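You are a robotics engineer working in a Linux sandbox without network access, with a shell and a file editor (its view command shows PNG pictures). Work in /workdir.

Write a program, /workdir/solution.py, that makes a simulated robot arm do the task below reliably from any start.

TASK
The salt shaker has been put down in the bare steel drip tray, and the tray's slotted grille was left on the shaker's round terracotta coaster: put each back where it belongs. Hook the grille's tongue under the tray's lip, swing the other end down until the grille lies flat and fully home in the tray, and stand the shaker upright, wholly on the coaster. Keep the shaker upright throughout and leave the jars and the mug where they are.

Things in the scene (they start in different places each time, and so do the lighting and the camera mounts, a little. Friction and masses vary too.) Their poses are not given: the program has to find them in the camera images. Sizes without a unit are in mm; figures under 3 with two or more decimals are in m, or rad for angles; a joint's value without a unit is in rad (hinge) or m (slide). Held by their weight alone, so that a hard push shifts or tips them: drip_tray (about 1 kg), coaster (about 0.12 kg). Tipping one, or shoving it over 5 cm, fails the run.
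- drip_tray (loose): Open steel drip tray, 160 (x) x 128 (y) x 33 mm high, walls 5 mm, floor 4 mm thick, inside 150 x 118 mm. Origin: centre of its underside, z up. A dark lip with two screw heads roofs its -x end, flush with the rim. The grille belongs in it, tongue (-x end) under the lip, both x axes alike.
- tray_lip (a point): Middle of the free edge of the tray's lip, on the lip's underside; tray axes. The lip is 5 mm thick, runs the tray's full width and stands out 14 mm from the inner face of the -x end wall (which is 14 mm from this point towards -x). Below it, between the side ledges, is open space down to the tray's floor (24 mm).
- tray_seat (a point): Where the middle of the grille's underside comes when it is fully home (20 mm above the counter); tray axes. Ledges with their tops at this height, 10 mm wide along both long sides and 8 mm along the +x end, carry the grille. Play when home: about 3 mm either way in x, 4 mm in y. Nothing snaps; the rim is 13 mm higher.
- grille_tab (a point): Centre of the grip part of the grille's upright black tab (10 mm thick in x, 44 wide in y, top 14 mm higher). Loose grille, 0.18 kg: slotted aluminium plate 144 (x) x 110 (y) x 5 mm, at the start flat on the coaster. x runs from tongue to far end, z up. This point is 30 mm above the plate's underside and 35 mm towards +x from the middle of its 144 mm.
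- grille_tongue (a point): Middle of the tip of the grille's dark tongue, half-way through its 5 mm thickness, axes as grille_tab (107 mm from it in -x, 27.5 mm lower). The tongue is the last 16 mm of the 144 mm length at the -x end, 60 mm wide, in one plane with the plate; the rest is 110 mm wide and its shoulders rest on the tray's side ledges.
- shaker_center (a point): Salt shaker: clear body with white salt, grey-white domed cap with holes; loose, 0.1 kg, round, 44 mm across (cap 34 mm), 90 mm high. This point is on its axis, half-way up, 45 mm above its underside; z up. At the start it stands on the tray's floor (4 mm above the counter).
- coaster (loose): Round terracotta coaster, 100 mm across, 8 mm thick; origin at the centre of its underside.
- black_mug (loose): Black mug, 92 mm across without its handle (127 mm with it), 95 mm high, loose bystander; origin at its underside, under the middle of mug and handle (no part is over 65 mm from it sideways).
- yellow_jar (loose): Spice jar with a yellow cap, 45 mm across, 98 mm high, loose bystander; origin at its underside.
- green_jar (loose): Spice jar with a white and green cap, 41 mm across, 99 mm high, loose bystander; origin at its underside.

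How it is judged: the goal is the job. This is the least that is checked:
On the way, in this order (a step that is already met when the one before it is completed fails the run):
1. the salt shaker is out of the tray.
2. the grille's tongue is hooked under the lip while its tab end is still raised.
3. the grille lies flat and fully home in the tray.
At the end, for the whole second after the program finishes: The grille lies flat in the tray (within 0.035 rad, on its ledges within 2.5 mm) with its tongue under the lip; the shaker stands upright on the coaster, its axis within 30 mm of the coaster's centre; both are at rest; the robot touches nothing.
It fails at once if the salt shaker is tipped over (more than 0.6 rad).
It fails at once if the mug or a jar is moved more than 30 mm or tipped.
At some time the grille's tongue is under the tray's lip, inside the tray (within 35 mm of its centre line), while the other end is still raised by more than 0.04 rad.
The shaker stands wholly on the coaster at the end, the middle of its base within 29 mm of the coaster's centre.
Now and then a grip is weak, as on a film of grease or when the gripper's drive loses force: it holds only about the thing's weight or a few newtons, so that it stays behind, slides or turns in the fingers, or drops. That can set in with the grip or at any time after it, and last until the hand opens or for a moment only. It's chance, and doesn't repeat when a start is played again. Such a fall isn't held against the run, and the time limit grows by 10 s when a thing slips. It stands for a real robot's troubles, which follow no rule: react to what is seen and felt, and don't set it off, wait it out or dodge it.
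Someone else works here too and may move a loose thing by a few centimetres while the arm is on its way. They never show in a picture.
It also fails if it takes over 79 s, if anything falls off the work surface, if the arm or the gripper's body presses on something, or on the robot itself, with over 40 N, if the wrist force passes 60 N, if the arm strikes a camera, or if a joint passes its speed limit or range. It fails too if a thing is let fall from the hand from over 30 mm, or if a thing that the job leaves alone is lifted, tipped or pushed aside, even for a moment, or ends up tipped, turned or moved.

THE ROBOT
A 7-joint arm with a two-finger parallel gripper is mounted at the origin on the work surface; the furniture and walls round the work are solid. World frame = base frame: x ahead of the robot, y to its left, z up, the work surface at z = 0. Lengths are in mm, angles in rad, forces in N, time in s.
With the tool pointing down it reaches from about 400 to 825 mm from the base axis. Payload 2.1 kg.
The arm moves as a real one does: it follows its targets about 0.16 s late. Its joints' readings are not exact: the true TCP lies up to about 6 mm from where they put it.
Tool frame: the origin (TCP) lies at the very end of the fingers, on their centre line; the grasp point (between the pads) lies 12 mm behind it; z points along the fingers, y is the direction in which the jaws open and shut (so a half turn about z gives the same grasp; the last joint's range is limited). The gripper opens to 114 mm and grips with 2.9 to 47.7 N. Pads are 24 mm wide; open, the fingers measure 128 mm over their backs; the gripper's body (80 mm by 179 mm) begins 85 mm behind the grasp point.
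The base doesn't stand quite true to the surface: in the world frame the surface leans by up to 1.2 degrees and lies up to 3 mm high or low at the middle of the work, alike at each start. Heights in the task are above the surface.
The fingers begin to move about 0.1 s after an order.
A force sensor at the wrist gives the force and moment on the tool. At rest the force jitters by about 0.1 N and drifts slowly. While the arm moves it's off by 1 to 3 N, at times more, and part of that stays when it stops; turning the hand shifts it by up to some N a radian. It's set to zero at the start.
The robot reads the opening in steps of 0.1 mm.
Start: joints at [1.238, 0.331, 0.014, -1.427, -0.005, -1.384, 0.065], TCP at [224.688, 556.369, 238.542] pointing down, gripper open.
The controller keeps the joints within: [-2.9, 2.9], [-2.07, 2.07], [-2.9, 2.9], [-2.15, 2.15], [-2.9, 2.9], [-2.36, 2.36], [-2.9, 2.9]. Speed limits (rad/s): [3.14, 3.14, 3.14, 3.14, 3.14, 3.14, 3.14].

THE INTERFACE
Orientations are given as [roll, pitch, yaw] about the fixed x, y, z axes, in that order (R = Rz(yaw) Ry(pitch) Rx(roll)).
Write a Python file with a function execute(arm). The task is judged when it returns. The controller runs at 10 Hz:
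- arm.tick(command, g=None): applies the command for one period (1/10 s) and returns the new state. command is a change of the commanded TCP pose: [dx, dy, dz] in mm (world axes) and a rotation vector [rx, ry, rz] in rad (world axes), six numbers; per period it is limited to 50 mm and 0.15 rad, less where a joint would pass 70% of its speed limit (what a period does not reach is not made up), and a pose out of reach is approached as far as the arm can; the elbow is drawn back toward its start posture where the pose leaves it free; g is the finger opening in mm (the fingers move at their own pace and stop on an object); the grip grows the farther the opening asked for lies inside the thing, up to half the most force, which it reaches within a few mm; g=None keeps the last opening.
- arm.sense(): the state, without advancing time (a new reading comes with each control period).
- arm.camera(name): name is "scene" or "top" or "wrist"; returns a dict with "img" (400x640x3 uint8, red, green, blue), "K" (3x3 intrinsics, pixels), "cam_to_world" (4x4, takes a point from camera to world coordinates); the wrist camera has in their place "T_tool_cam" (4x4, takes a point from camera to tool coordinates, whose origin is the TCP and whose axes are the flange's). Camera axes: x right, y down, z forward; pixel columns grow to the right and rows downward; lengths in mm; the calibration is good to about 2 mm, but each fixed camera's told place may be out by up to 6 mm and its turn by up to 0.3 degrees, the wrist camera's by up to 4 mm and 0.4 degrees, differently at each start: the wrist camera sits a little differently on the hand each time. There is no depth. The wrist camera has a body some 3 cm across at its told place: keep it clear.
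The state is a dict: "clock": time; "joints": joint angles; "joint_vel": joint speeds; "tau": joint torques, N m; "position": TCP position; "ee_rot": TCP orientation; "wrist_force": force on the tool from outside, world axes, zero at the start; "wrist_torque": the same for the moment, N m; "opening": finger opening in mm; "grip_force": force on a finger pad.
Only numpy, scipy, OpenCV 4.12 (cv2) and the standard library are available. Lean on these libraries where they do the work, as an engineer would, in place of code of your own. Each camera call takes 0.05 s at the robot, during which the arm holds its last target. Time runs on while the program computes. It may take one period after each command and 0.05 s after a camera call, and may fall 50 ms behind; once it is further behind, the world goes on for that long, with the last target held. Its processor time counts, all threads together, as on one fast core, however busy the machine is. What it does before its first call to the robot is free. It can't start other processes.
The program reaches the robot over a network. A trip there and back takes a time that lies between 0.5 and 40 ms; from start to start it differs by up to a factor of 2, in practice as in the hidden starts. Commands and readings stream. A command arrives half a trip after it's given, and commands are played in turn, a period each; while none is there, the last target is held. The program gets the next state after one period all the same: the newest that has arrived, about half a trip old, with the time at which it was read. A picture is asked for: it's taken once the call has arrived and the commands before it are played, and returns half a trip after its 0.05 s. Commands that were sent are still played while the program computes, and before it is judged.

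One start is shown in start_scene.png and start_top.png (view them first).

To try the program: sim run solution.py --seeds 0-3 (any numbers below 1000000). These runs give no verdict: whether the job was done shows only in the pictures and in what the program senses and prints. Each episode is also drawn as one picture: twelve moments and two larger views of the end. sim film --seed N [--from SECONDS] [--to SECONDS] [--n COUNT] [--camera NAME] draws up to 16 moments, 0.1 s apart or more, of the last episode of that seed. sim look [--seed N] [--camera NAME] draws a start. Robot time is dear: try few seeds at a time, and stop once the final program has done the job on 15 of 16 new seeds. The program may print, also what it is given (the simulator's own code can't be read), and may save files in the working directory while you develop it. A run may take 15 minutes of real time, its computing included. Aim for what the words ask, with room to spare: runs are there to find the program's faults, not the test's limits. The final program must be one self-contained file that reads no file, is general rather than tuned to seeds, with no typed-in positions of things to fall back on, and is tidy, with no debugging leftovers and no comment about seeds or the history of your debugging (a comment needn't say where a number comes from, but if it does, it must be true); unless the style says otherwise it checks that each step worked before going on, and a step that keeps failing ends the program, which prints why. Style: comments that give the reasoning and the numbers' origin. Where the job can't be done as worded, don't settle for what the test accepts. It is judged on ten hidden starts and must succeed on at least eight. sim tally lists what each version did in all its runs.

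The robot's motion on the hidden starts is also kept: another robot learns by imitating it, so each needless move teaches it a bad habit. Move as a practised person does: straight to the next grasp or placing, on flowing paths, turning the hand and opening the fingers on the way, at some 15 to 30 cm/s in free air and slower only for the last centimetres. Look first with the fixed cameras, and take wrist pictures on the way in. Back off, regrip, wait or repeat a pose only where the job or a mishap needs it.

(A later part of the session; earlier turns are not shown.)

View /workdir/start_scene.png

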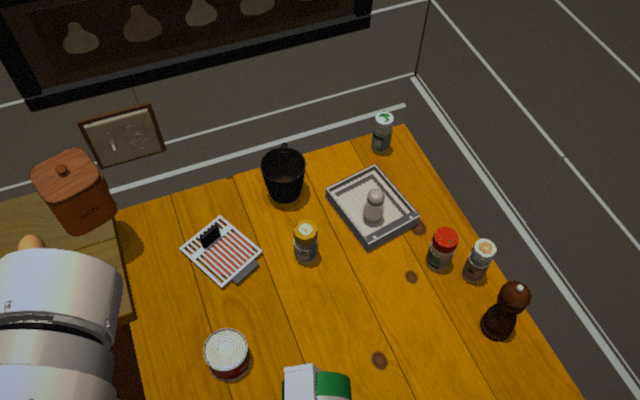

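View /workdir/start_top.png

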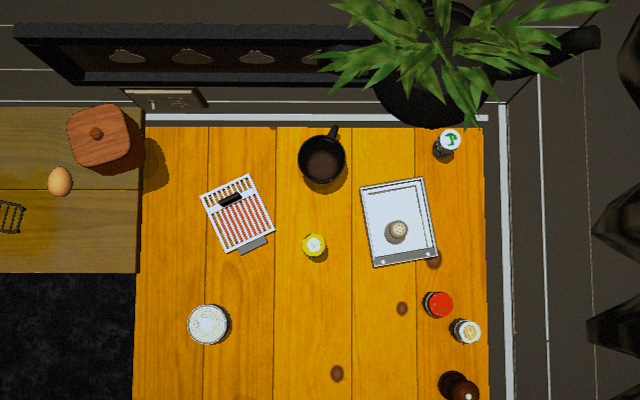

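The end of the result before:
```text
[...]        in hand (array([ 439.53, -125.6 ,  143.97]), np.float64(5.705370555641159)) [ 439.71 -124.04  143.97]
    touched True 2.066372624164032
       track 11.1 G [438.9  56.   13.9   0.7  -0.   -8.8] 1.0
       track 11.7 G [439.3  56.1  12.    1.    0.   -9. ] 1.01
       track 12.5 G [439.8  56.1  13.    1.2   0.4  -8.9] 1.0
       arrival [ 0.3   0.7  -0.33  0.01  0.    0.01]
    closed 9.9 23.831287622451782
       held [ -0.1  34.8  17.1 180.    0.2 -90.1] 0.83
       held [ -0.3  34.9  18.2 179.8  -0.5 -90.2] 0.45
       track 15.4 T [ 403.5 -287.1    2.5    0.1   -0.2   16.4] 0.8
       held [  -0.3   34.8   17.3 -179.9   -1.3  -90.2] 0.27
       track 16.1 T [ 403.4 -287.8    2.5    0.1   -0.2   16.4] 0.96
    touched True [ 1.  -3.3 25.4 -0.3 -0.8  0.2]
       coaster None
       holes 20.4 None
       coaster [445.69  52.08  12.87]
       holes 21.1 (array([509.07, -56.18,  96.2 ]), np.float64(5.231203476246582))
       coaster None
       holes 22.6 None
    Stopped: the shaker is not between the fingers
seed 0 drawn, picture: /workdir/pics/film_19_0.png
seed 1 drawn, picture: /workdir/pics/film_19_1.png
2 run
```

View /workdir/pics/film_19_1.png

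```bash
cd /workdir; cat > show.py <<'E'
import pickle,sys,numpy as np,cv2
log,pics=pickle.load(open(f'data/r{sys.argv[1]}.pkl','rb'))
if len(sys.argv)>2: pics=[p for p in pics if float(sys.argv[2])<=p[4]['clock']<=float(sys.argv[3])]
ims=[]
for p in pics:
    im=p[3]['img'][...,::-1].copy();cv2.putText(im,'%.1f'%p[4]['clock'],(5,25),0,.9,(255,0,255),2);ims.append(im)
n=4 if len(ims)>12 else 3
while len(ims)%n: ims.append(ims[0]*0)
a=np.vstack([np.hstack(ims[i:i+n]) for i in range(0,len(ims),n)])
if n==4:a=cv2.resize(a,None,fx=.75,fy=.75,interpolation=cv2.INTER_AREA)
cv2.imwrite(f'pics/w{sys.argv[1]}.png',a)
E
cat > tl.py <<'E'
import pickle,sys,numpy as np
np.set_printoptions(suppress=True,precision=1,linewidth=200,floatmode='fixed')
log,pics=pickle.load(open(f'data/r{sys.argv[1]}.pkl','rb'))
P=np.array([224.688, 556.369, 238.542])
for c,g,s in log:
    P=P+c[:3]
    if float(sys.argv[2])<=s['clock']<=float(sys.argv[3]): print('%.2f'%s['clock'],P,s['position']-P,'F',s['wrist_force'],'M',s['wrist_torque']*100,g,'%.1f %.1f'%(s['opening'],s['grip_force']),'q4 %.2f'%s['joints'][3])
E
python3 show.py 0; python3 show.py 1; python3 tl.py 1 5 19; python3 tl.py 0 14 18;python3 tl.py 0 22 25
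```

View /workdir/pics/w0.png

View /workdir/pics/w1.png

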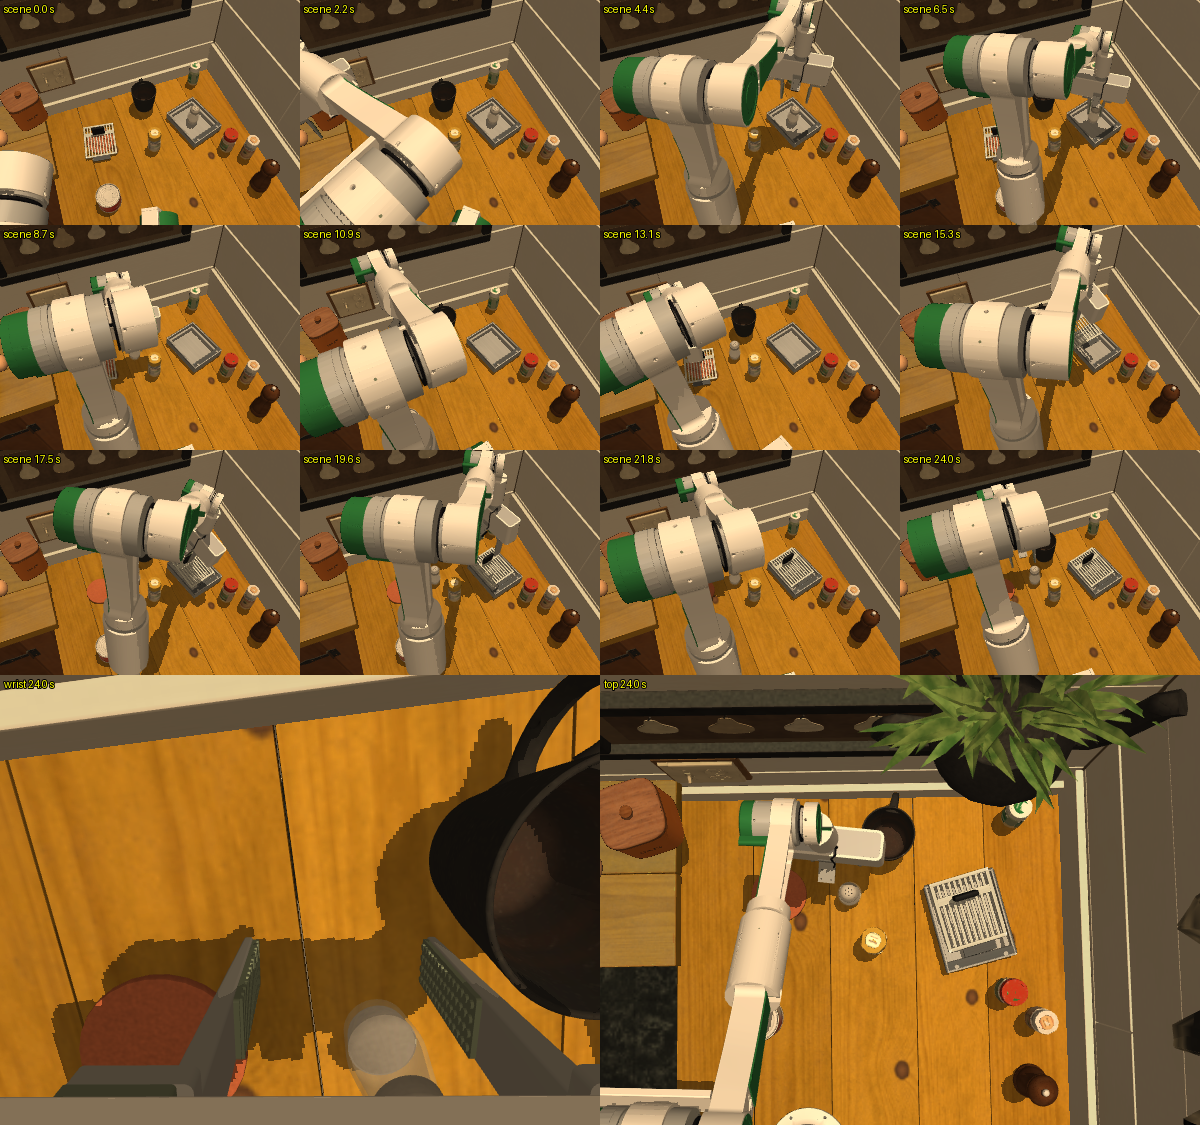

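```text
5.02 [ 410.4 -292.9   62.3] [-0.2  0.6 20.0] F [-3.1  0.7  0.7] M [-1.9  0.9 -2.2] 76.0 76.0 0.0 q4 -1.82
5.12 [ 410.4 -292.9   53.2] [-0.1  0.3 18.7] F [-3.1  1.0  0.2] M [-1.8  1.2 -2.9] 76.0 76.0 0.0 q4 -1.83
5.22 [ 410.4 -292.9   47.8] [-0.1  0.2 14.2] F [-3.0  1.4 -0.2] M [-1.3  1.9 -3.0] 76.0 76.0 0.0 q4 -1.84
5.32 [ 410.4 -292.9   45.8] [-0.1  0.3  8.2] F [-3.3  1.0  0.2] M [-1.7  0.5 -2.4] 76.0 76.0 0.0 q4 -1.85
5.42 [ 410.4 -292.9   45.8] [-0.0  0.3  3.2] F [-3.1  0.8 -0.4] M [-1.3  1.5 -3.6] None 76.0 0.0 q4 -1.86
5.61 [ 410.4 -292.9   45.8] [-0.1  0.0  0.0] F [-3.3  1.1  0.0] M [-1.0  1.4 -2.7] 25 76.0 0.0 q4 -1.86
5.71 [ 410.4 -292.9   45.8] [-0.2  0.1 -0.7] F [-3.3  0.9 -0.1] M [-1.1  1.9 -3.7] 25 72.3 0.0 q4 -1.86
5.81 [ 410.4 -292.9   45.8] [-0.5  0.2 -1.5] F [-3.3  0.8  0.0] M [-0.6  1.2 -4.0] 25 60.3 0.0 q4 -1.87
5.91 [ 410.4 -292.9   45.8] [-0.4  0.2 -1.2] F [-3.3  1.1  0.0] M [-0.7  1.5 -2.7] 25 47.0 0.0 q4 -1.87
6.01 [ 410.4 -292.9   45.8] [-0.1  0.2 -0.9] F [-3.2  1.2 -1.1] M [ 2.8 -2.6 -3.8] 25 37.2 23.4 q4 -1.87
6.11 [ 410.4 -292.9   45.8] [-0.4  0.3 -0.8] F [-3.3  1.2 -1.0] M [-0.5  0.9 -3.5] 25 37.2 23.4 q4 -1.87
6.21 [ 410.4 -292.9   48.7] [-0.2  0.2 -3.3] F [-3.4  1.1 -1.0] M [ 0.2  1.6 -3.2] None 37.2 23.4 q4 -1.87
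6.31 [ 410.4 -292.9   57.1] [  0.1  -0.1 -10.5] F [-3.2  1.0 -1.3] M [-1.6  1.3 -3.7] None 37.2 23.4 q4 -1.87
6.41 [ 410.4 -292.9   71.0] [ -0.7   0.3 -21.0] F [-3.0  1.2 -1.1] M [-1.3 -0.6 -2.3] None 37.2 23.4 q4 -1.87
6.51 [ 410.5 -292.3   84.0] [ -3.0   1.3 -25.4] F [-3.9  1.5 -1.2] M [ 7.8 13.2 -2.7] None 37.2 23.4 q4 -1.87
6.61 [ 411.4 -286.8   91.5] [ -2.2  -5.2 -20.1] F [-3.4  0.9 -1.5] M [-2.2  2.0 -3.6] None 37.2 23.4 q4 -1.85
6.71 [ 413.2 -275.0   92.8] [ -2.3 -16.0 -10.1] F [-3.8  0.1 -0.0] M [-0.8  1.5 -3.7] None 37.2 23.4 q4 -1.85
6.81 [ 415.9 -258.3   92.8] [ -3.2 -28.7  -2.7] F [-3.2  1.1 -1.2] M [-2.2  2.1 -3.0] None 37.2 23.4 q4 -1.85
6.91 [ 418.7 -240.4   92.8] [ -3.3 -35.2   0.6] F [-3.7  0.6 -1.2] M [-2.9  2.4 -3.0] None 37.2 23.4 q4 -1.86
7.01 [ 421.5 -222.6   92.8] [ -4.1 -35.3   0.7] F [-3.8  0.5 -1.3] M [-2.5  2.2 -3.8] None 37.2 23.4 q4 -1.87
7.11 [ 424.3 -204.7   92.8] [ -4.6 -33.3   0.4] F [-3.5  1.7 -0.7] M [-3.4  3.2 -2.3] None 37.2 23.4 q4 -1.89
7.21 [ 427.1 -186.9   92.8] [ -5.7 -32.7   0.2] F [-3.9  0.7 -1.5] M [ 0.3  6.1 -3.0] None 37.2 23.4 q4 -1.91
7.31 [ 430.0 -169.0   92.8] [ -5.4 -33.3   0.2] F [-3.5  0.1 -0.8] M [-0.8  1.2 -2.9] None 37.2 23.4 q4 -1.93
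7.41 [ 432.8 -151.2   92.8] [ -5.3 -33.7   0.1] F [-3.4 -0.1 -0.7] M [-2.0  1.2 -2.5] None 37.2 23.4 q4 -1.94
7.51 [ 435.6 -133.3   92.8] [ -5.3 -34.0   0.1] F [-3.0 -0.3 -0.6] M [-0.8  0.5 -3.0] None 37.2 23.4 q4 -1.95
7.61 [ 438.4 -115.5   92.8] [ -5.2 -34.2   0.1] F [-3.1  0.4 -1.6] M [-0.5  1.0 -2.3] None 37.2 23.4 q4 -1.96
7.71 [441.2 -98.0  91.0] [ -5.1 -33.9   1.9] F [-2.6  0.2 -0.8] M [-0.4  1.8 -1.8] None 37.2 23.4 q4 -1.97
7.91 [442.6 -89.4  87.4] [ -1.8 -13.3   4.0] F [-2.9  0.6 -0.7] M [ 5.3  1.0 -2.5] None 37.2 23.4 q4 -1.99
8.01 [443.4 -84.3  79.0] [ -1.8 -12.4  10.9] F [-3.0  0.5 -0.7] M [-0.8  1.9 -1.2] None 37.2 23.4 q4 -1.99
8.11 [443.9 -81.1  69.4] [-0.7 -9.0 17.1] F [-2.5  0.4 -0.4] M [-0.0  0.1 -1.2] None 37.2 23.4 q4 -2.00
8.21 [444.2 -78.8  59.8] [-0.3 -6.4 19.0] F [-2.6  1.0 -1.4] M [ 0.7  0.9 -1.2] None 37.2 23.4 q4 -2.01
8.31 [444.3 -78.3  52.8] [-0.2 -3.6 16.6] F [-3.0  0.7 -0.9] M [-0.1  1.6 -1.4] None 37.2 23.4 q4 -2.02
8.41 [444.3 -78.3  49.3] [-0.1 -1.6 11.2] F [-2.2  0.4 -1.0] M [ 0.6  1.1 -1.1] None 37.2 23.4 q4 -2.03
8.51 [444.3 -78.3  47.5] [-0.2 -0.6  6.5] F [-2.6  0.2 -1.2] M [-1.0  1.1 -2.2] None 37.2 23.4 q4 -2.03
8.61 [444.3 -78.3  45.7] [0.0 0.1 4.4] F [-2.7  0.7 -1.2] M [-0.9  1.6 -0.8] None 37.2 23.4 q4 -2.04
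8.71 [444.3 -78.3  43.9] [0.3 0.7 3.7] F [-2.6  0.1 -1.1] M [-1.2  1.4 -2.5] None 37.2 23.4 q4 -2.04
8.81 [444.3 -78.3  42.2] [0.4 0.8 3.6] F [-2.5  0.3 -0.6] M [ 1.1  1.3 -2.5] None 37.2 23.4 q4 -2.04
8.91 [444.3 -78.3  40.4] [0.4 0.6 5.1] F [-5.5  1.8 13.2] M [33.8 55.7 -1.4] None 37.2 24.4 q4 -2.04
9.01 [444.3 -78.3  45.4] [ 0.6  0.6 -0.1] F [-7.3  2.7 21.5] M [54.5 99.9 -0.5] None 37.2 25.0 q4 -2.04
9.11 [444.3 -78.3  45.4] [ 0.6  0.6 -0.1] F [-6.7  2.3 19.4] M [48.9 87.6 -2.4] 76.0 37.2 24.9 q4 -2.04
9.21 [444.3 -78.3  45.4] [ 2.0  0.4 -1.0] F [-2.5  0.4 -0.6] M [-0.2  1.0 -1.9] 76.0 40.9 0.0 q4 -2.04
9.31 [444.3 -78.3  45.4] [ 0.7  0.3 -0.7] F [-2.5  0.6  0.0] M [ 0.6  1.6 -1.5] 76.0 52.9 0.0 q4 -2.04
9.41 [444.3 -78.3  45.4] [-0.7  0.1 -0.7] F [-2.7  0.3  0.4] M [-2.2  2.5 -1.3] 76.0 66.2 0.0 q4 -2.04
9.51 [444.3 -78.3  48.4] [ 0.9 -0.1 -3.7] F [-2.4  0.1 -0.0] M [-1.2 -0.6 -1.2] None 74.7 0.0 q4 -2.04
9.61 [444.3 -78.3  57.0] [ -0.8   0.0 -12.2] F [-2.6  0.4 -0.1] M [-1.0 -1.0 -1.8] None 75.8 0.0 q4 -2.04
9.71 [444.3 -78.3  71.3] [ -2.7   0.3 -22.6] F [-2.6  0.5 -0.1] M [-1.1  1.2 -1.5] None 76.0 0.0 q4 -2.04
9.81 [444.3 -78.2  91.3] [ -2.4   0.4 -32.7] F [-2.2 -0.1  0.2] M [-0.6  0.7 -1.8] None 76.0 0.0 q4 -2.03
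9.91 [444.7 -76.6 110.5] [ -1.1  -1.4 -36.7] F [-2.7  0.1 -0.3] M [-2.0  0.2 -1.9] None 76.0 0.0 q4 -2.01
10.01 [445.6 -72.5 123.8] [ -0.7  -5.0 -31.8] F [-2.3  0.2  0.2] M [-1.1  0.4 -2.1] None 76.0 0.0 q4 -1.99
10.11 [447.0 -65.9 131.1] [ -1.4  -9.6 -22.3] F [-2.6  0.1  0.7] M [-2.6  1.7 -1.8] None 76.0 0.0 q4 -1.97
10.21 [449.1 -56.5 132.5] [ -2.5 -14.8 -11.3] F [-2.6 -0.4  0.9] M [-1.8  1.8 -2.9] None 76.0 0.0 q4 -1.95
10.31 [451.4 -45.8 132.5] [ -3.4 -18.6  -4.4] F [-2.0 -0.3  0.5] M [-1.9  1.9 -2.1] None 76.0 0.0 q4 -1.95
10.41 [453.8 -35.1 132.5] [ -4.0 -20.3  -1.7] F [-2.9  0.2 -0.0] M [-2.4  1.9 -2.9] None 76.0 0.0 q4 -1.94
10.51 [456.1 -24.4 132.5] [ -4.2 -21.0  -0.3] F [-2.5 -0.1 -0.4] M [-1.5  1.1 -2.8] None 76.0 0.0 q4 -1.94
10.61 [458.5 -13.7 132.5] [ -4.2 -21.3   0.9] F [-2.5  0.7 -0.3] M [-0.8  1.8 -2.5] None 76.0 0.0 q4 -1.93
10.71 [460.8  -3.1 132.5] [ -4.1 -21.5   1.3] F [-3.3  0.8  0.8] M [-2.0  2.5 -4.9] None 76.0 0.0 q4 -1.93
10.81 [463.1   7.6 132.5] [ -4.1 -21.5   1.4] F [-3.9  2.2 -0.4] M [-0.9  2.6 -3.8] None 76.0 0.0 q4 -1.92
10.91 [465.5  18.3 132.5] [ -4.0 -21.4   1.4] F [-3.3  2.2  0.4] M [-1.8  2.6 -5.4] None 76.0 0.0 q4 -1.92
11.01 [467.8  29.0 132.2] [ -4.0 -21.0   1.7] F [-3.7  1.9  0.0] M [-0.7  2.4 -4.6] None 76.0 0.0 q4 -1.91
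11.20 [469.3  35.3 129.4] [-1.5 -9.8  4.3] F [-3.4  2.7  0.3] M [ 1.2  1.4 -6.1] 44.0 76.0 0.0 q4 -1.90
11.30 [470.5  40.5 120.4] [ -2.3 -10.4  12.2] F [-3.3  3.0  0.3] M [-1.3  2.9 -5.8] 44.0 72.3 0.0 q4 -1.90
11.40 [471.4  43.8 107.1] [-3.1 -8.5 21.8] F [-3.9  2.4 -0.2] M [-2.5 12.2 -7.2] 44.0 60.3 0.0 q4 -1.90
11.50 [472.2  46.4  92.8] [ 1.4 -5.9 28.5] F [-3.1  2.8  0.2] M [-0.0  2.2 -5.9] 44.0 47.7 0.0 q4 -1.91
11.60 [472.9  49.0  78.3] [ 1.9 -4.8 30.9] F [-3.7  3.1 -0.1] M [-0.2  1.7 -6.8] 44.0 44.4 0.0 q4 -1.92
11.80 [473.3  50.1  68.2] [ 0.3 -1.6 17.5] F [-3.0  3.3 -0.0] M [-0.8  5.0 -7.8] 44.0 44.0 0.0 q4 -1.94
11.90 [473.6  50.2  57.7] [ 0.6 -0.9 20.4] F [-3.0  3.4  0.9] M [-0.5  3.8 -6.5] 44.0 44.0 0.0 q4 -1.95
12.00 [473.7  50.3  47.1] [ 0.3  0.2 21.1] F [-2.2  2.6 -0.2] M [-1.5  3.2 -6.0] 44.0 44.0 0.0 q4 -1.95
12.10 [473.7  50.3  37.6] [ 0.1  0.4 20.0] F [-2.1  3.6 -0.8] M [-2.2  3.4 -6.2] 44.0 44.0 0.0 q4 -1.96
12.20 [473.7  50.3  31.8] [-0.0 -0.3 15.3] F [-2.9  3.4  0.3] M [-2.8  2.6 -6.7] 44.0 44.0 0.0 q4 -1.97
12.30 [473.7  50.3  29.7] [-0.2 -0.4  8.8] F [-2.5  3.1  0.3] M [-1.6  3.2 -7.1] 44.0 44.0 0.0 q4 -1.98
12.40 [473.7  50.3  29.7] [-0.2 -0.3  3.5] F [-2.7  2.9  0.2] M [-2.0  2.1 -7.0] None 44.0 0.0 q4 -1.99
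12.59 [473.7  50.3  29.7] [ 0.0 -0.1  0.5] F [-2.8  3.5  0.3] M [-1.5  3.1 -7.6] 0 44.0 0.0 q4 -1.99
12.69 [473.7  50.3  29.7] [ 0.1 -0.1  0.2] F [-3.0  3.5  0.5] M [-1.7  3.9 -7.1] 0 40.3 0.0 q4 -1.99
12.79 [473.7  50.3  29.7] [ 0.1 -0.1  0.2] F [-3.0  3.4  0.4] M [-2.5  3.3 -7.5] 0 28.3 0.0 q4 -1.99
12.89 [473.7  50.3  29.7] [ 0.1 -0.1  0.1] F [-2.9  3.3  0.3] M [-1.8  3.5 -6.5] 0 15.0 0.0 q4 -1.99
12.99 [473.7  50.3  29.7] [ 0.2 -0.1  0.2] F [-2.3  3.1  1.8] M [-0.4 13.6 -5.3] 0 9.9 23.8 q4 -1.99
13.09 [473.7  50.3  29.7] [ 0.2 -0.1  0.2] F [-2.3  3.3  1.5] M [ 0.5  7.5 -7.1] 0 9.9 23.8 q4 -1.99
13.19 [473.7  50.3  32.7] [ 0.2 -0.1 -2.9] F [-2.4  3.1  1.5] M [-0.7  8.7 -7.3] None 9.9 23.8 q4 -1.99
13.29 [473.7  50.3  41.5] [  0.2  -0.1 -11.6] F [-2.4  3.2  1.6] M [-0.1  9.0 -7.2] None 9.9 23.8 q4 -1.99
13.39 [473.7  50.3  56.3] [ -1.7  -0.1 -24.3] F [-3.0  3.8 -3.1] M [-0.4 -3.1 -6.8] None 9.9 23.8 q4 -1.99
13.49 [473.7  50.3  76.9] [ -5.1  -0.7 -35.6] F [-4.7  2.6 -2.5] M [-6.3 14.0 -6.1] None 9.9 23.8 q4 -1.98
13.69 [473.7  50.3  99.3] [  0.4   0.4 -29.5] F [-2.3  3.1 -2.6] M [-1.3 -7.5 -6.7] None 9.9 23.8 q4 -1.95
13.79 [473.7  50.3 120.2] [ -1.6   0.0 -38.7] F [-2.7  2.9 -3.0] M [-2.7 -0.8 -6.0] None 9.9 23.8 q4 -1.94
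13.89 [473.6  48.5 137.0] [ -0.8   1.9 -37.3] F [-3.0  2.4 -2.5] M [-3.0 -0.7 -7.0] None 9.9 23.8 q4 -1.92
13.99 [472.9  40.2 148.9] [  0.8   9.8 -30.2] F [-2.3  3.1 -1.9] M [-1.1 -1.6 -5.5] None 9.9 23.8 q4 -1.90
14.09 [471.7  24.7 155.8] [  1.8  23.0 -21.3] F [-2.5  4.2 -1.8] M [ 7.0 -2.9 -6.4] None 9.9 23.8 q4 -1.88
14.19 [469.9   2.5 157.5] [  2.9  35.9 -11.4] F [-1.9  3.3 -0.7] M [ 2.9 -2.0 -6.6] None 9.9 23.8 q4 -1.87
14.29 [467.8 -22.6 157.5] [ 4.1 45.1 -4.1] F [-3.0  4.0 -1.5] M [ 4.5  0.3 -6.1] None 9.9 23.8 q4 -1.87
14.39 [465.8 -47.6 157.5] [ 6.1 48.5  0.2] F [-2.9  3.1 -1.3] M [-1.3 -1.6 -6.4] None 9.9 23.8 q4 -1.88
14.49 [463.8 -72.7 157.5] [ 6.4 49.4  1.3] F [-2.8  4.1 -2.8] M [-1.9 -0.2 -6.8] None 9.9 23.8 q4 -1.89
14.59 [461.7 -97.7 157.5] [ 4.1 49.7  1.3] F [-4.1  3.5 -2.9] M [-0.6 14.4 -5.8] None 9.9 23.8 q4 -1.89
14.69 [ 459.7 -122.7  157.5] [ 4.5 49.8  1.4] F [-2.9  2.6 -2.3] M [-2.7  5.2 -6.4] None 9.9 23.8 q4 -1.90
14.79 [ 457.7 -147.8  157.5] [ 4.4 50.0  1.7] F [-2.3  2.4 -2.1] M [-2.6  4.4 -6.2] None 9.9 23.8 q4 -1.90
14.89 [ 455.7 -172.8  157.5] [ 2.6 50.4  1.2] F [-2.8  2.2 -2.2] M [-3.6  7.7 -5.2] None 9.9 23.8 q4 -1.90
14.99 [ 453.6 -197.9  157.5] [ 1.7 50.9  0.6] F [-3.4  2.6 -1.9] M [-1.8  9.3 -6.2] None 9.9 23.8 q4 -1.89
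15.09 [ 451.6 -222.9  156.9] [ 1.8 51.2  1.3] F [-3.4  2.1 -1.8] M [-2.8 11.4 -4.8] None 9.9 23.8 q4 -1.88
15.19 [ 449.8 -245.0  152.6] [ 1.7 48.6  5.4] F [-3.7  2.2 -3.3] M [-2.0 12.6 -5.2] None 9.9 23.8 q4 -1.87
15.29 [ 448.5 -261.8  143.8] [ 1.3 41.3 12.5] F [-4.1  2.7 -2.7] M [-5.0 14.6 -6.3] None 9.9 23.8 q4 -1.85
15.48 [ 447.7 -272.2  134.9] [-4.7 14.6 12.0] F [-5.5 -0.2 -2.1] M [-35.8  47.2  -6.2] None 9.9 23.8 q4 -1.84
15.58 [ 447.7 -276.5  121.8] [-2.7 13.6 20.4] F [-3.7  2.1 -2.5] M [-1.9 13.6 -5.7] None 9.9 23.8 q4 -1.84
15.68 [ 448.1 -275.8  107.7] [-1.4  5.2 27.2] F [-3.7  2.4 -2.9] M [-7.6 17.6 -6.5] None 9.9 23.8 q4 -1.84
15.78 [ 448.5 -274.9   95.5] [-1.6 -2.0 27.9] F [-3.5  1.7 -3.2] M [-10.0  17.1  -8.4] None 9.9 23.8 q4 -1.84
15.88 [ 448.8 -274.3   87.1] [-1.9 -2.9 22.1] F [-3.8  1.9 -2.8] M [-9.7 20.6 -5.7] None 9.9 23.8 q4 -1.86
15.98 [ 449.0 -274.0   82.4] [-0.2 -0.2 14.9] F [-3.8  1.7 -2.9] M [-7.8 23.4 -6.3] None 9.9 23.8 q4 -1.87
16.18 [ 449.0 -274.0   78.9] [0.3 1.0 5.6] F [-4.0  2.7 -2.7] M [-1.6 19.4 -5.2] None 9.9 23.8 q4 -1.89
16.28 [ 449.0 -274.4   75.1] [0.5 0.8 6.9] F [-3.5  2.6 -2.7] M [-4.0 16.5 -5.7] None 9.9 23.8 q4 -1.89
16.38 [ 449.0 -274.6   71.3] [0.4 0.7 7.3] F [-3.4  2.2 -2.5] M [-2.8 17.5 -5.3] None 9.9 23.8 q4 -1.90
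16.48 [ 449.0 -274.7   67.5] [0.2 0.3 7.4] F [-3.8  2.1 -2.9] M [-3.3 17.1 -5.3] None 9.9 23.8 q4 -1.90
16.58 [ 449.0 -274.7   63.7] [0.0 0.1 7.4] F [-3.6  2.3 -2.7] M [-3.5 17.7 -5.3] None 9.9 23.8 q4 -1.90
16.68 [ 447.7 -275.0   60.4] [1.3 0.4 6.9] F [-3.5  2.2 -2.3] M [-3.9 16.9 -4.7] None 9.9 23.8 q4 -1.91
16.78 [ 444.2 -276.1   59.5] [4.3 1.3 4.2] F [-3.4  2.2 -2.9] M [-3.4 16.3 -5.4] None 9.9 23.8 q4 -1.91
16.88 [ 440.6 -277.1   59.4] [6.0 1.9 1.7] F [-3.3  2.3 -2.6] M [-1.6 16.4 -4.4] None 9.9 23.8 q4 -1.92
16.98 [ 437.0 -278.2   59.2] [ 6.4  2.1 -0.4] F [-3.8  2.1 -2.1] M [-2.9 17.4 -5.9] None 9.9 23.8 q4 -1.92
17.08 [ 433.6 -279.2   59.1] [ 6.8  2.3 -1.4] F [-2.8  1.8 -3.9] M [-2.0  0.5 -5.8] None 9.9 23.9 q4 -1.93
17.18 [ 431.8 -279.7   59.1] [ 4.8  2.4 -1.7] F [-2.6  3.0 -5.6] M [ 14.9 -18.2  -3.0] None 9.9 23.9 q4 -1.93
17.28 [ 431.8 -279.7   59.1] [ 2.3  1.9 -1.5] F [-2.1  2.5 -6.3] M [ 22.1 -27.5  -2.8] None 9.9 24.0 q4 -1.94
17.48 [ 432.1 -279.6   57.8] [-0.6  1.0  0.2] F [-2.8  3.2 -7.1] M [ 32.9 -19.0  -6.5] None 9.9 24.1 q4 -1.94
17.57 [ 432.8 -279.4   55.3] [-2.0  0.1  2.6] F [-2.4  3.0 -7.0] M [ 30.2 -30.7  -5.5] None 10.0 24.1 q4 -1.94
17.68 [ 433.5 -279.2   52.8] [-3.9  0.4  3.9] F [-3.8  2.6 -7.9] M [23.7 -9.5 -4.5] None 10.0 24.2 q4 -1.94
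17.77 [ 434.2 -279.0   50.3] [-2.7  0.8  4.5] F [-3.4  2.6 -7.4] M [ 22.0 -20.6  -5.9] None 10.0 24.2 q4 -1.93
17.88 [ 434.9 -278.8   47.7] [-2.5  0.9  4.7] F [-3.1  2.3 -7.4] M [ 21.5 -23.1  -5.0] None 10.0 24.3 q4 -1.92
17.98 [ 435.6 -278.6   45.2] [-2.4  0.9  4.7] F [-3.6  2.4 -7.6] M [ 21.9 -26.4  -6.0] None 10.0 24.3 q4 -1.91
18.07 [ 436.3 -278.4   42.7] [-2.4  0.8  4.7] F [-3.4  2.8 -6.7] M [ 22.8 -26.2  -6.3] None 10.1 24.3 q4 -1.89
18.18 [ 436.8 -278.2   41.1] [-2.0  0.5  4.5] F [-4.4  2.5 -1.3] M [ 48.6 -13.2  -3.1] None 10.2 24.4 q4 -1.88
18.27 [ 436.8 -278.2   39.5] [ 0.2 -1.1  6.0] F [-5.3  3.2  6.5] M [56.7 -8.0 -3.3] None 10.6 24.7 q4 -1.86
18.38 [ 436.8 -278.2   45.5] [ 1.6 -2.7 -0.0] F [-5.4  3.8 10.3] M [ 71.4 -13.7  -0.5] None 10.8 24.7 q4 -1.86
18.48 [ 436.8 -278.2   45.5] [ 1.7 -2.9  0.1] F [-4.4  2.5  2.5] M [ 43.2 -42.5  -0.3] 76.0 10.9 24.7 q4 -1.85
18.57 [ 436.8 -278.2   45.5] [ 1.0 -2.1 -0.1] F [-3.3  2.5 -0.7] M [ 0.8  0.5 -4.6] 76.0 14.6 0.0 q4 -1.85
18.68 [ 436.8 -278.2   45.5] [ 0.5 -0.4 -0.3] F [-2.8  2.1  0.1] M [-0.2  0.5 -5.0] 76.0 26.6 0.0 q4 -1.85
18.77 [ 436.8 -278.2   48.5] [ 0.6 -0.1 -3.5] F [-3.2  2.3 -0.0] M [-0.5  1.3 -5.7] None 39.9 0.0 q4 -1.85
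18.88 [ 436.8 -278.2   57.3] [  0.2   0.2 -11.5] F [-3.2  2.1 -0.0] M [-2.1  1.8 -4.7] None 53.4 0.0 q4 -1.85
18.98 [ 436.8 -278.2   72.0] [ -1.1   0.8 -22.2] F [-3.2  2.7 -0.4] M [-0.8  1.8 -5.4] None 66.9 0.0 q4 -1.85
14.08 [497.8  18.7  80.0] [0.2 0.4 7.3] F [-1.1 -6.0 -1.6] M [-17.7  19.7  -9.2] None 9.9 23.8 q4 -2.05
14.18 [498.1  17.4  76.4] [0.1 1.5 7.2] F [-1.0 -6.1 -1.6] M [-16.8  17.4  -9.8] None 9.9 23.8 q4 -2.05
14.28 [498.3  16.6  72.7] [-0.0  1.4  7.1] F [-0.8 -6.3 -1.9] M [-18.2  17.6  -9.0] None 9.9 23.8 q4 -2.06
14.38 [498.3  16.5  68.8] [-0.0  0.7  7.0] F [-0.8 -6.6 -1.8] M [-18.8  18.1  -9.1] None 9.9 23.8 q4 -2.06
14.48 [498.3  16.5  65.0] [0.1 0.2 6.9] F [-1.0 -6.1 -1.7] M [-19.2  17.4  -9.9] None 9.9 23.8 q4 -2.06
14.58 [497.0  16.9  61.6] [ 1.3 -0.3  6.4] F [-0.6 -6.2 -2.4] M [-18.3  18.0  -9.4] None 9.9 23.8 q4 -2.07
14.68 [493.6  17.9  60.6] [ 4.0 -1.1  3.8] F [-0.8 -6.0 -2.2] M [-17.5  16.1  -8.9] None 9.9 23.8 q4 -2.07
14.78 [489.9  18.9  60.5] [ 5.6 -1.6  1.3] F [-0.7 -6.2 -1.5] M [-17.9  17.5  -9.1] None 9.9 23.8 q4 -2.08
14.88 [486.2  20.0  60.5] [ 5.6 -1.8 -0.9] F [-0.9 -6.6 -2.5] M [-18.4  17.4  -8.9] None 9.9 23.8 q4 -2.09
14.98 [482.8  20.9  60.4] [ 5.6 -1.6 -1.3] F [-1.2 -6.0 -2.2] M [-16.7  18.3 -10.0] None 9.9 23.8 q4 -2.09
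15.08 [481.0  21.5  60.3] [ 4.2 -1.2 -0.9] F [-1.2 -5.9 -1.8] M [-18.0  19.2  -9.2] None 9.9 23.8 q4 -2.10
15.18 [481.0  21.5  60.3] [ 1.6 -0.4 -0.5] F [-1.0 -6.0 -1.9] M [-16.5  19.1  -9.6] None 9.9 23.8 q4 -2.11
15.37 [481.3  21.4  59.1] [-0.0  0.1  1.1] F [-0.9 -6.2 -2.1] M [-15.9  18.0  -9.7] None 9.9 23.8 q4 -2.11
15.47 [482.0  21.2  56.6] [-2.6  0.5  2.8] F [-1.3 -5.8 -3.1] M [-13.8  11.0  -8.2] None 9.9 23.8 q4 -2.11
15.57 [482.6  21.0  54.0] [-3.2 -0.3  3.8] F [-0.7 -6.4 -3.3] M [-15.6   6.6  -9.7] None 9.9 23.8 q4 -2.09
15.67 [483.3  20.9  51.5] [-2.4 -0.2  4.3] F [-0.5 -6.2 -3.5] M [-17.8   5.6  -7.8] None 9.9 23.8 q4 -2.07
15.77 [484.0  20.7  49.0] [-1.7 -0.1  4.5] F [-0.9 -6.2 -3.0] M [-19.5   6.0  -8.4] None 9.9 23.8 q4 -2.05
15.87 [484.7  20.5  46.4] [-1.3  0.0  4.5] F [-0.8 -5.7 -3.0] M [-20.1   3.3  -7.8] None 9.9 23.8 q4 -2.03
15.97 [485.4  20.3  43.9] [-1.2  0.0  4.4] F [-0.9 -5.9 -3.1] M [-20.3  -0.8  -7.4] None 9.9 23.8 q4 -2.00
16.07 [485.8  20.2  42.3] [-0.8 -0.0  3.5] F [-0.8 -6.3 -2.9] M [-21.2  -2.8  -7.3] None 9.9 23.8 q4 -1.98
16.17 [485.8  20.2  40.7] [ 0.7 -0.2  3.0] F [-0.9 -6.3 -2.3] M [-24.0   1.5  -5.3] None 9.9 23.8 q4 -1.96
16.27 [485.8  20.2  39.2] [ 1.5 -0.2  3.0] F [-1.0 -6.4 -1.9] M [-24.4   1.8  -6.9] None 9.9 23.8 q4 -1.96
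16.37 [485.8  20.2  37.6] [ 1.5 -0.1  2.9] F [-1.1 -6.5 -1.9] M [-24.8  -1.1  -6.0] None 9.9 23.8 q4 -1.95
16.47 [485.8  20.2  36.8] [ 1.1 -0.1  2.8] F [-0.8 -6.5  1.9] M [-4.4  7.0 -5.9] None 9.9 23.8 q4 -1.95
16.57 [485.8  20.2  39.6] [ 1.1 -0.2 -0.2] F [-0.7 -6.5  4.0] M [-0.3  6.3 -4.7] None 9.9 23.8 q4 -1.95
16.67 [485.8  20.2  39.6] [ 1.1 -0.2 -0.2] F [-0.7 -6.6  4.0] M [ 0.7  5.6 -5.8] 76.0 9.9 23.8 q4 -1.95
16.77 [485.8  20.2  39.6] [ 0.8  0.0 -0.3] F [-1.0 -6.1  0.2] M [-21.7   4.2  -5.6] 76.0 15.4 0.0 q4 -1.95
16.87 [485.8  20.2  39.6] [ 0.5 -0.0 -0.4] F [-0.7 -6.1  0.1] M [-22.5   3.6  -5.7] 76.0 27.8 0.0 q4 -1.95
16.97 [485.8  20.2  42.6] [ 0.2 -0.1 -3.5] F [-0.9 -6.4 -0.4] M [-24.9   3.7  -5.8] None 41.1 0.0 q4 -1.95
17.07 [485.8  20.2  51.4] [ -0.5  -0.1 -11.9] F [-0.8 -6.4 -0.3] M [-23.2   3.4  -5.7] None 54.7 0.0 q4 -1.95
17.17 [485.8  20.2  66.1] [ -1.7  -0.0 -21.8] F [-1.1 -6.0 -0.4] M [-22.7   4.6  -5.2] None 68.2 0.0 q4 -1.95
17.27 [485.8  20.2  86.8] [ -1.6   0.4 -31.4] F [-0.9 -6.4 -0.4] M [-23.4   3.5  -6.0] None 75.0 0.0 q4 -1.94
17.45 [485.8  20.2 106.5] [  0.8   0.6 -25.2] F [-1.3 -6.5 -0.9] M [-24.8   5.2  -6.8] None 76.0 0.0 q4 -1.91
17.55 [485.8  20.2 122.2] [ -0.6   0.4 -28.3] F [-1.0 -5.7 -1.1] M [-24.8   5.7  -6.0] None 76.0 0.0 q4 -1.90
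17.65 [485.4  18.4 133.7] [ -0.8   2.1 -24.3] F [-0.9 -5.7 -0.5] M [-23.6   5.7  -4.4] None 76.0 0.0 q4 -1.88
17.75 [484.2  13.0 141.2] [  0.8   7.2 -18.0] F [-1.1 -5.8 -0.0] M [-20.7   4.2  -4.9] None 76.0 0.0 q4 -1.87
17.85 [482.4   4.6 144.4] [  3.2  12.4 -10.6] F [-0.4 -5.5 -0.2] M [-20.8   3.5  -6.2] None 76.0 0.0 q4 -1.86
17.95 [480.0  -6.1 144.5] [ 4.2 16.5 -4.2] F [-0.7 -5.0  0.8] M [-21.8   3.3  -6.2] None 76.0 0.0 q4 -1.85
22.07 [ 432.1 -239.3   64.4] [ 3.8 15.6  0.4] F [ 2.5 -4.2 -0.7] M [-18.1  -6.6  -4.4] None 37.1 23.5 q4 -1.92
22.17 [ 430.4 -248.8   63.9] [ 3.2 17.9  0.6] F [ 2.2 -3.7 -1.4] M [-15.8  -7.5  -4.5] None 37.1 23.5 q4 -1.91
22.27 [ 428.7 -258.3   63.2] [ 2.6 17.8  0.9] F [ 2.3 -3.7 -0.8] M [-14.1  -7.9  -4.9] None 37.1 23.5 q4 -1.90
22.37 [ 427.3 -266.6   60.3] [ 2.6 16.3  3.3] F [ 2.3 -3.1 -1.2] M [-14.1  -7.9  -4.5] None 37.1 23.5 q4 -1.89
22.47 [ 426.9 -268.9   54.3] [1.3 9.5 7.6] F [ 1.8 -4.0 -1.1] M [-17.2  -8.5  -4.7] None 37.1 23.5 q4 -1.89
22.57 [ 426.9 -268.9   50.7] [0.4 2.7 7.3] F [ 2.2 -4.3 -0.9] M [-17.6  -8.6  -4.5] None 37.1 23.5 q4 -1.88
22.67 [ 426.9 -268.9   49.0] [-0.2 -1.1  5.6] F [ 2.2 -4.5 -1.3] M [-17.7  -7.7  -4.7] None 37.1 23.5 q4 -1.88
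22.77 [ 426.9 -268.9   47.2] [ 0.6 -2.2  5.1] F [ 2.2 -4.2 -0.7] M [-15.6  -8.3  -4.5] None 37.1 23.5 q4 -1.88
22.87 [ 426.9 -268.9   45.4] [ 1.9 -0.7  4.5] F [ 2.8 -3.4 -1.1] M [-12.9  -8.9  -3.4] None 37.1 23.5 q4 -1.89
22.97 [ 426.9 -268.9   43.6] [ 2.5 -0.6  5.6] F [ 2.2 -3.7  8.3] M [ 2.2 -4.7 -5.2] None 37.1 24.2 q4 -1.89
23.07 [ 426.9 -268.9   49.3] [ 2.8 -0.8 -0.1] F [ 0.8 -2.5 14.4] M [25.2 17.9 -4.9] None 37.1 24.6 q4 -1.89
23.17 [ 426.9 -268.9   49.3] [ 2.6 -0.7 -0.0] F [ 1.2 -2.6 10.5] M [14.6  8.8 -4.6] 76.0 37.1 24.4 q4 -1.89
23.27 [ 426.9 -268.9   49.3] [ 2.4 -0.6 -1.0] F [ 2.2 -4.1 -0.7] M [-14.7  -9.0  -5.8] 76.0 42.5 0.0 q4 -1.89
23.37 [ 426.9 -268.9   49.3] [ 0.5  0.2 -1.4] F [ 2.4 -3.9  0.2] M [-15.9  -7.7  -4.1] 76.0 54.9 0.0 q4 -1.89
23.47 [ 426.9 -268.9   49.3] [-0.4  0.4 -1.4] F [ 2.3 -4.3 -0.1] M [-16.5  -7.9  -4.5] 76.0 68.3 0.0 q4 -1.89
23.57 [ 426.9 -268.9   52.4] [-0.3  0.3 -4.1] F [ 2.5 -4.2 -0.2] M [-17.1  -6.8  -4.2] None 75.0 0.0 q4 -1.89
23.67 [ 426.9 -268.9   61.4] [ -0.6   0.3 -11.4] F [ 1.8 -4.2 -0.4] M [-16.8  -8.9  -4.4] None 75.9 0.0 q4 -1.89
23.77 [ 426.9 -268.9   76.6] [ -2.2   1.1 -22.1] F [ 2.1 -3.7 -0.4] M [-17.2  -7.6  -4.7] None 76.0 0.0 q4 -1.89
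23.87 [ 426.9 -268.9   95.3] [ -2.3   1.2 -29.7] F [ 2.1 -4.1 -0.4] M [-16.2  -7.5  -4.1] None 76.0 0.0 q4 -1.88
23.97 [ 426.9 -268.9  110.1] [ -1.3   0.7 -28.8] F [ 2.5 -4.6 -0.3] M [-15.8  -7.0  -4.2] None 76.0 0.0 q4 -1.86
24.07 [ 426.9 -268.9  120.8] [ -0.9   0.5 -23.4] F [ 1.8 -3.6 -0.6] M [-16.7  -9.2  -5.1] None 76.0 0.0 q4 -1.85
24.17 [ 426.9 -268.9  127.1] [ -0.8   0.4 -16.4] F [ 2.0 -4.1  0.3] M [-15.4  -6.4  -4.9] None 76.0 0.0 q4 -1.83
24.27 [ 426.9 -268.9  129.3] [-0.5  0.2 -8.9] F [ 2.5 -4.3  0.3] M [-15.8  -7.5  -4.3] None 76.0 0.0 q4 -1.82
```

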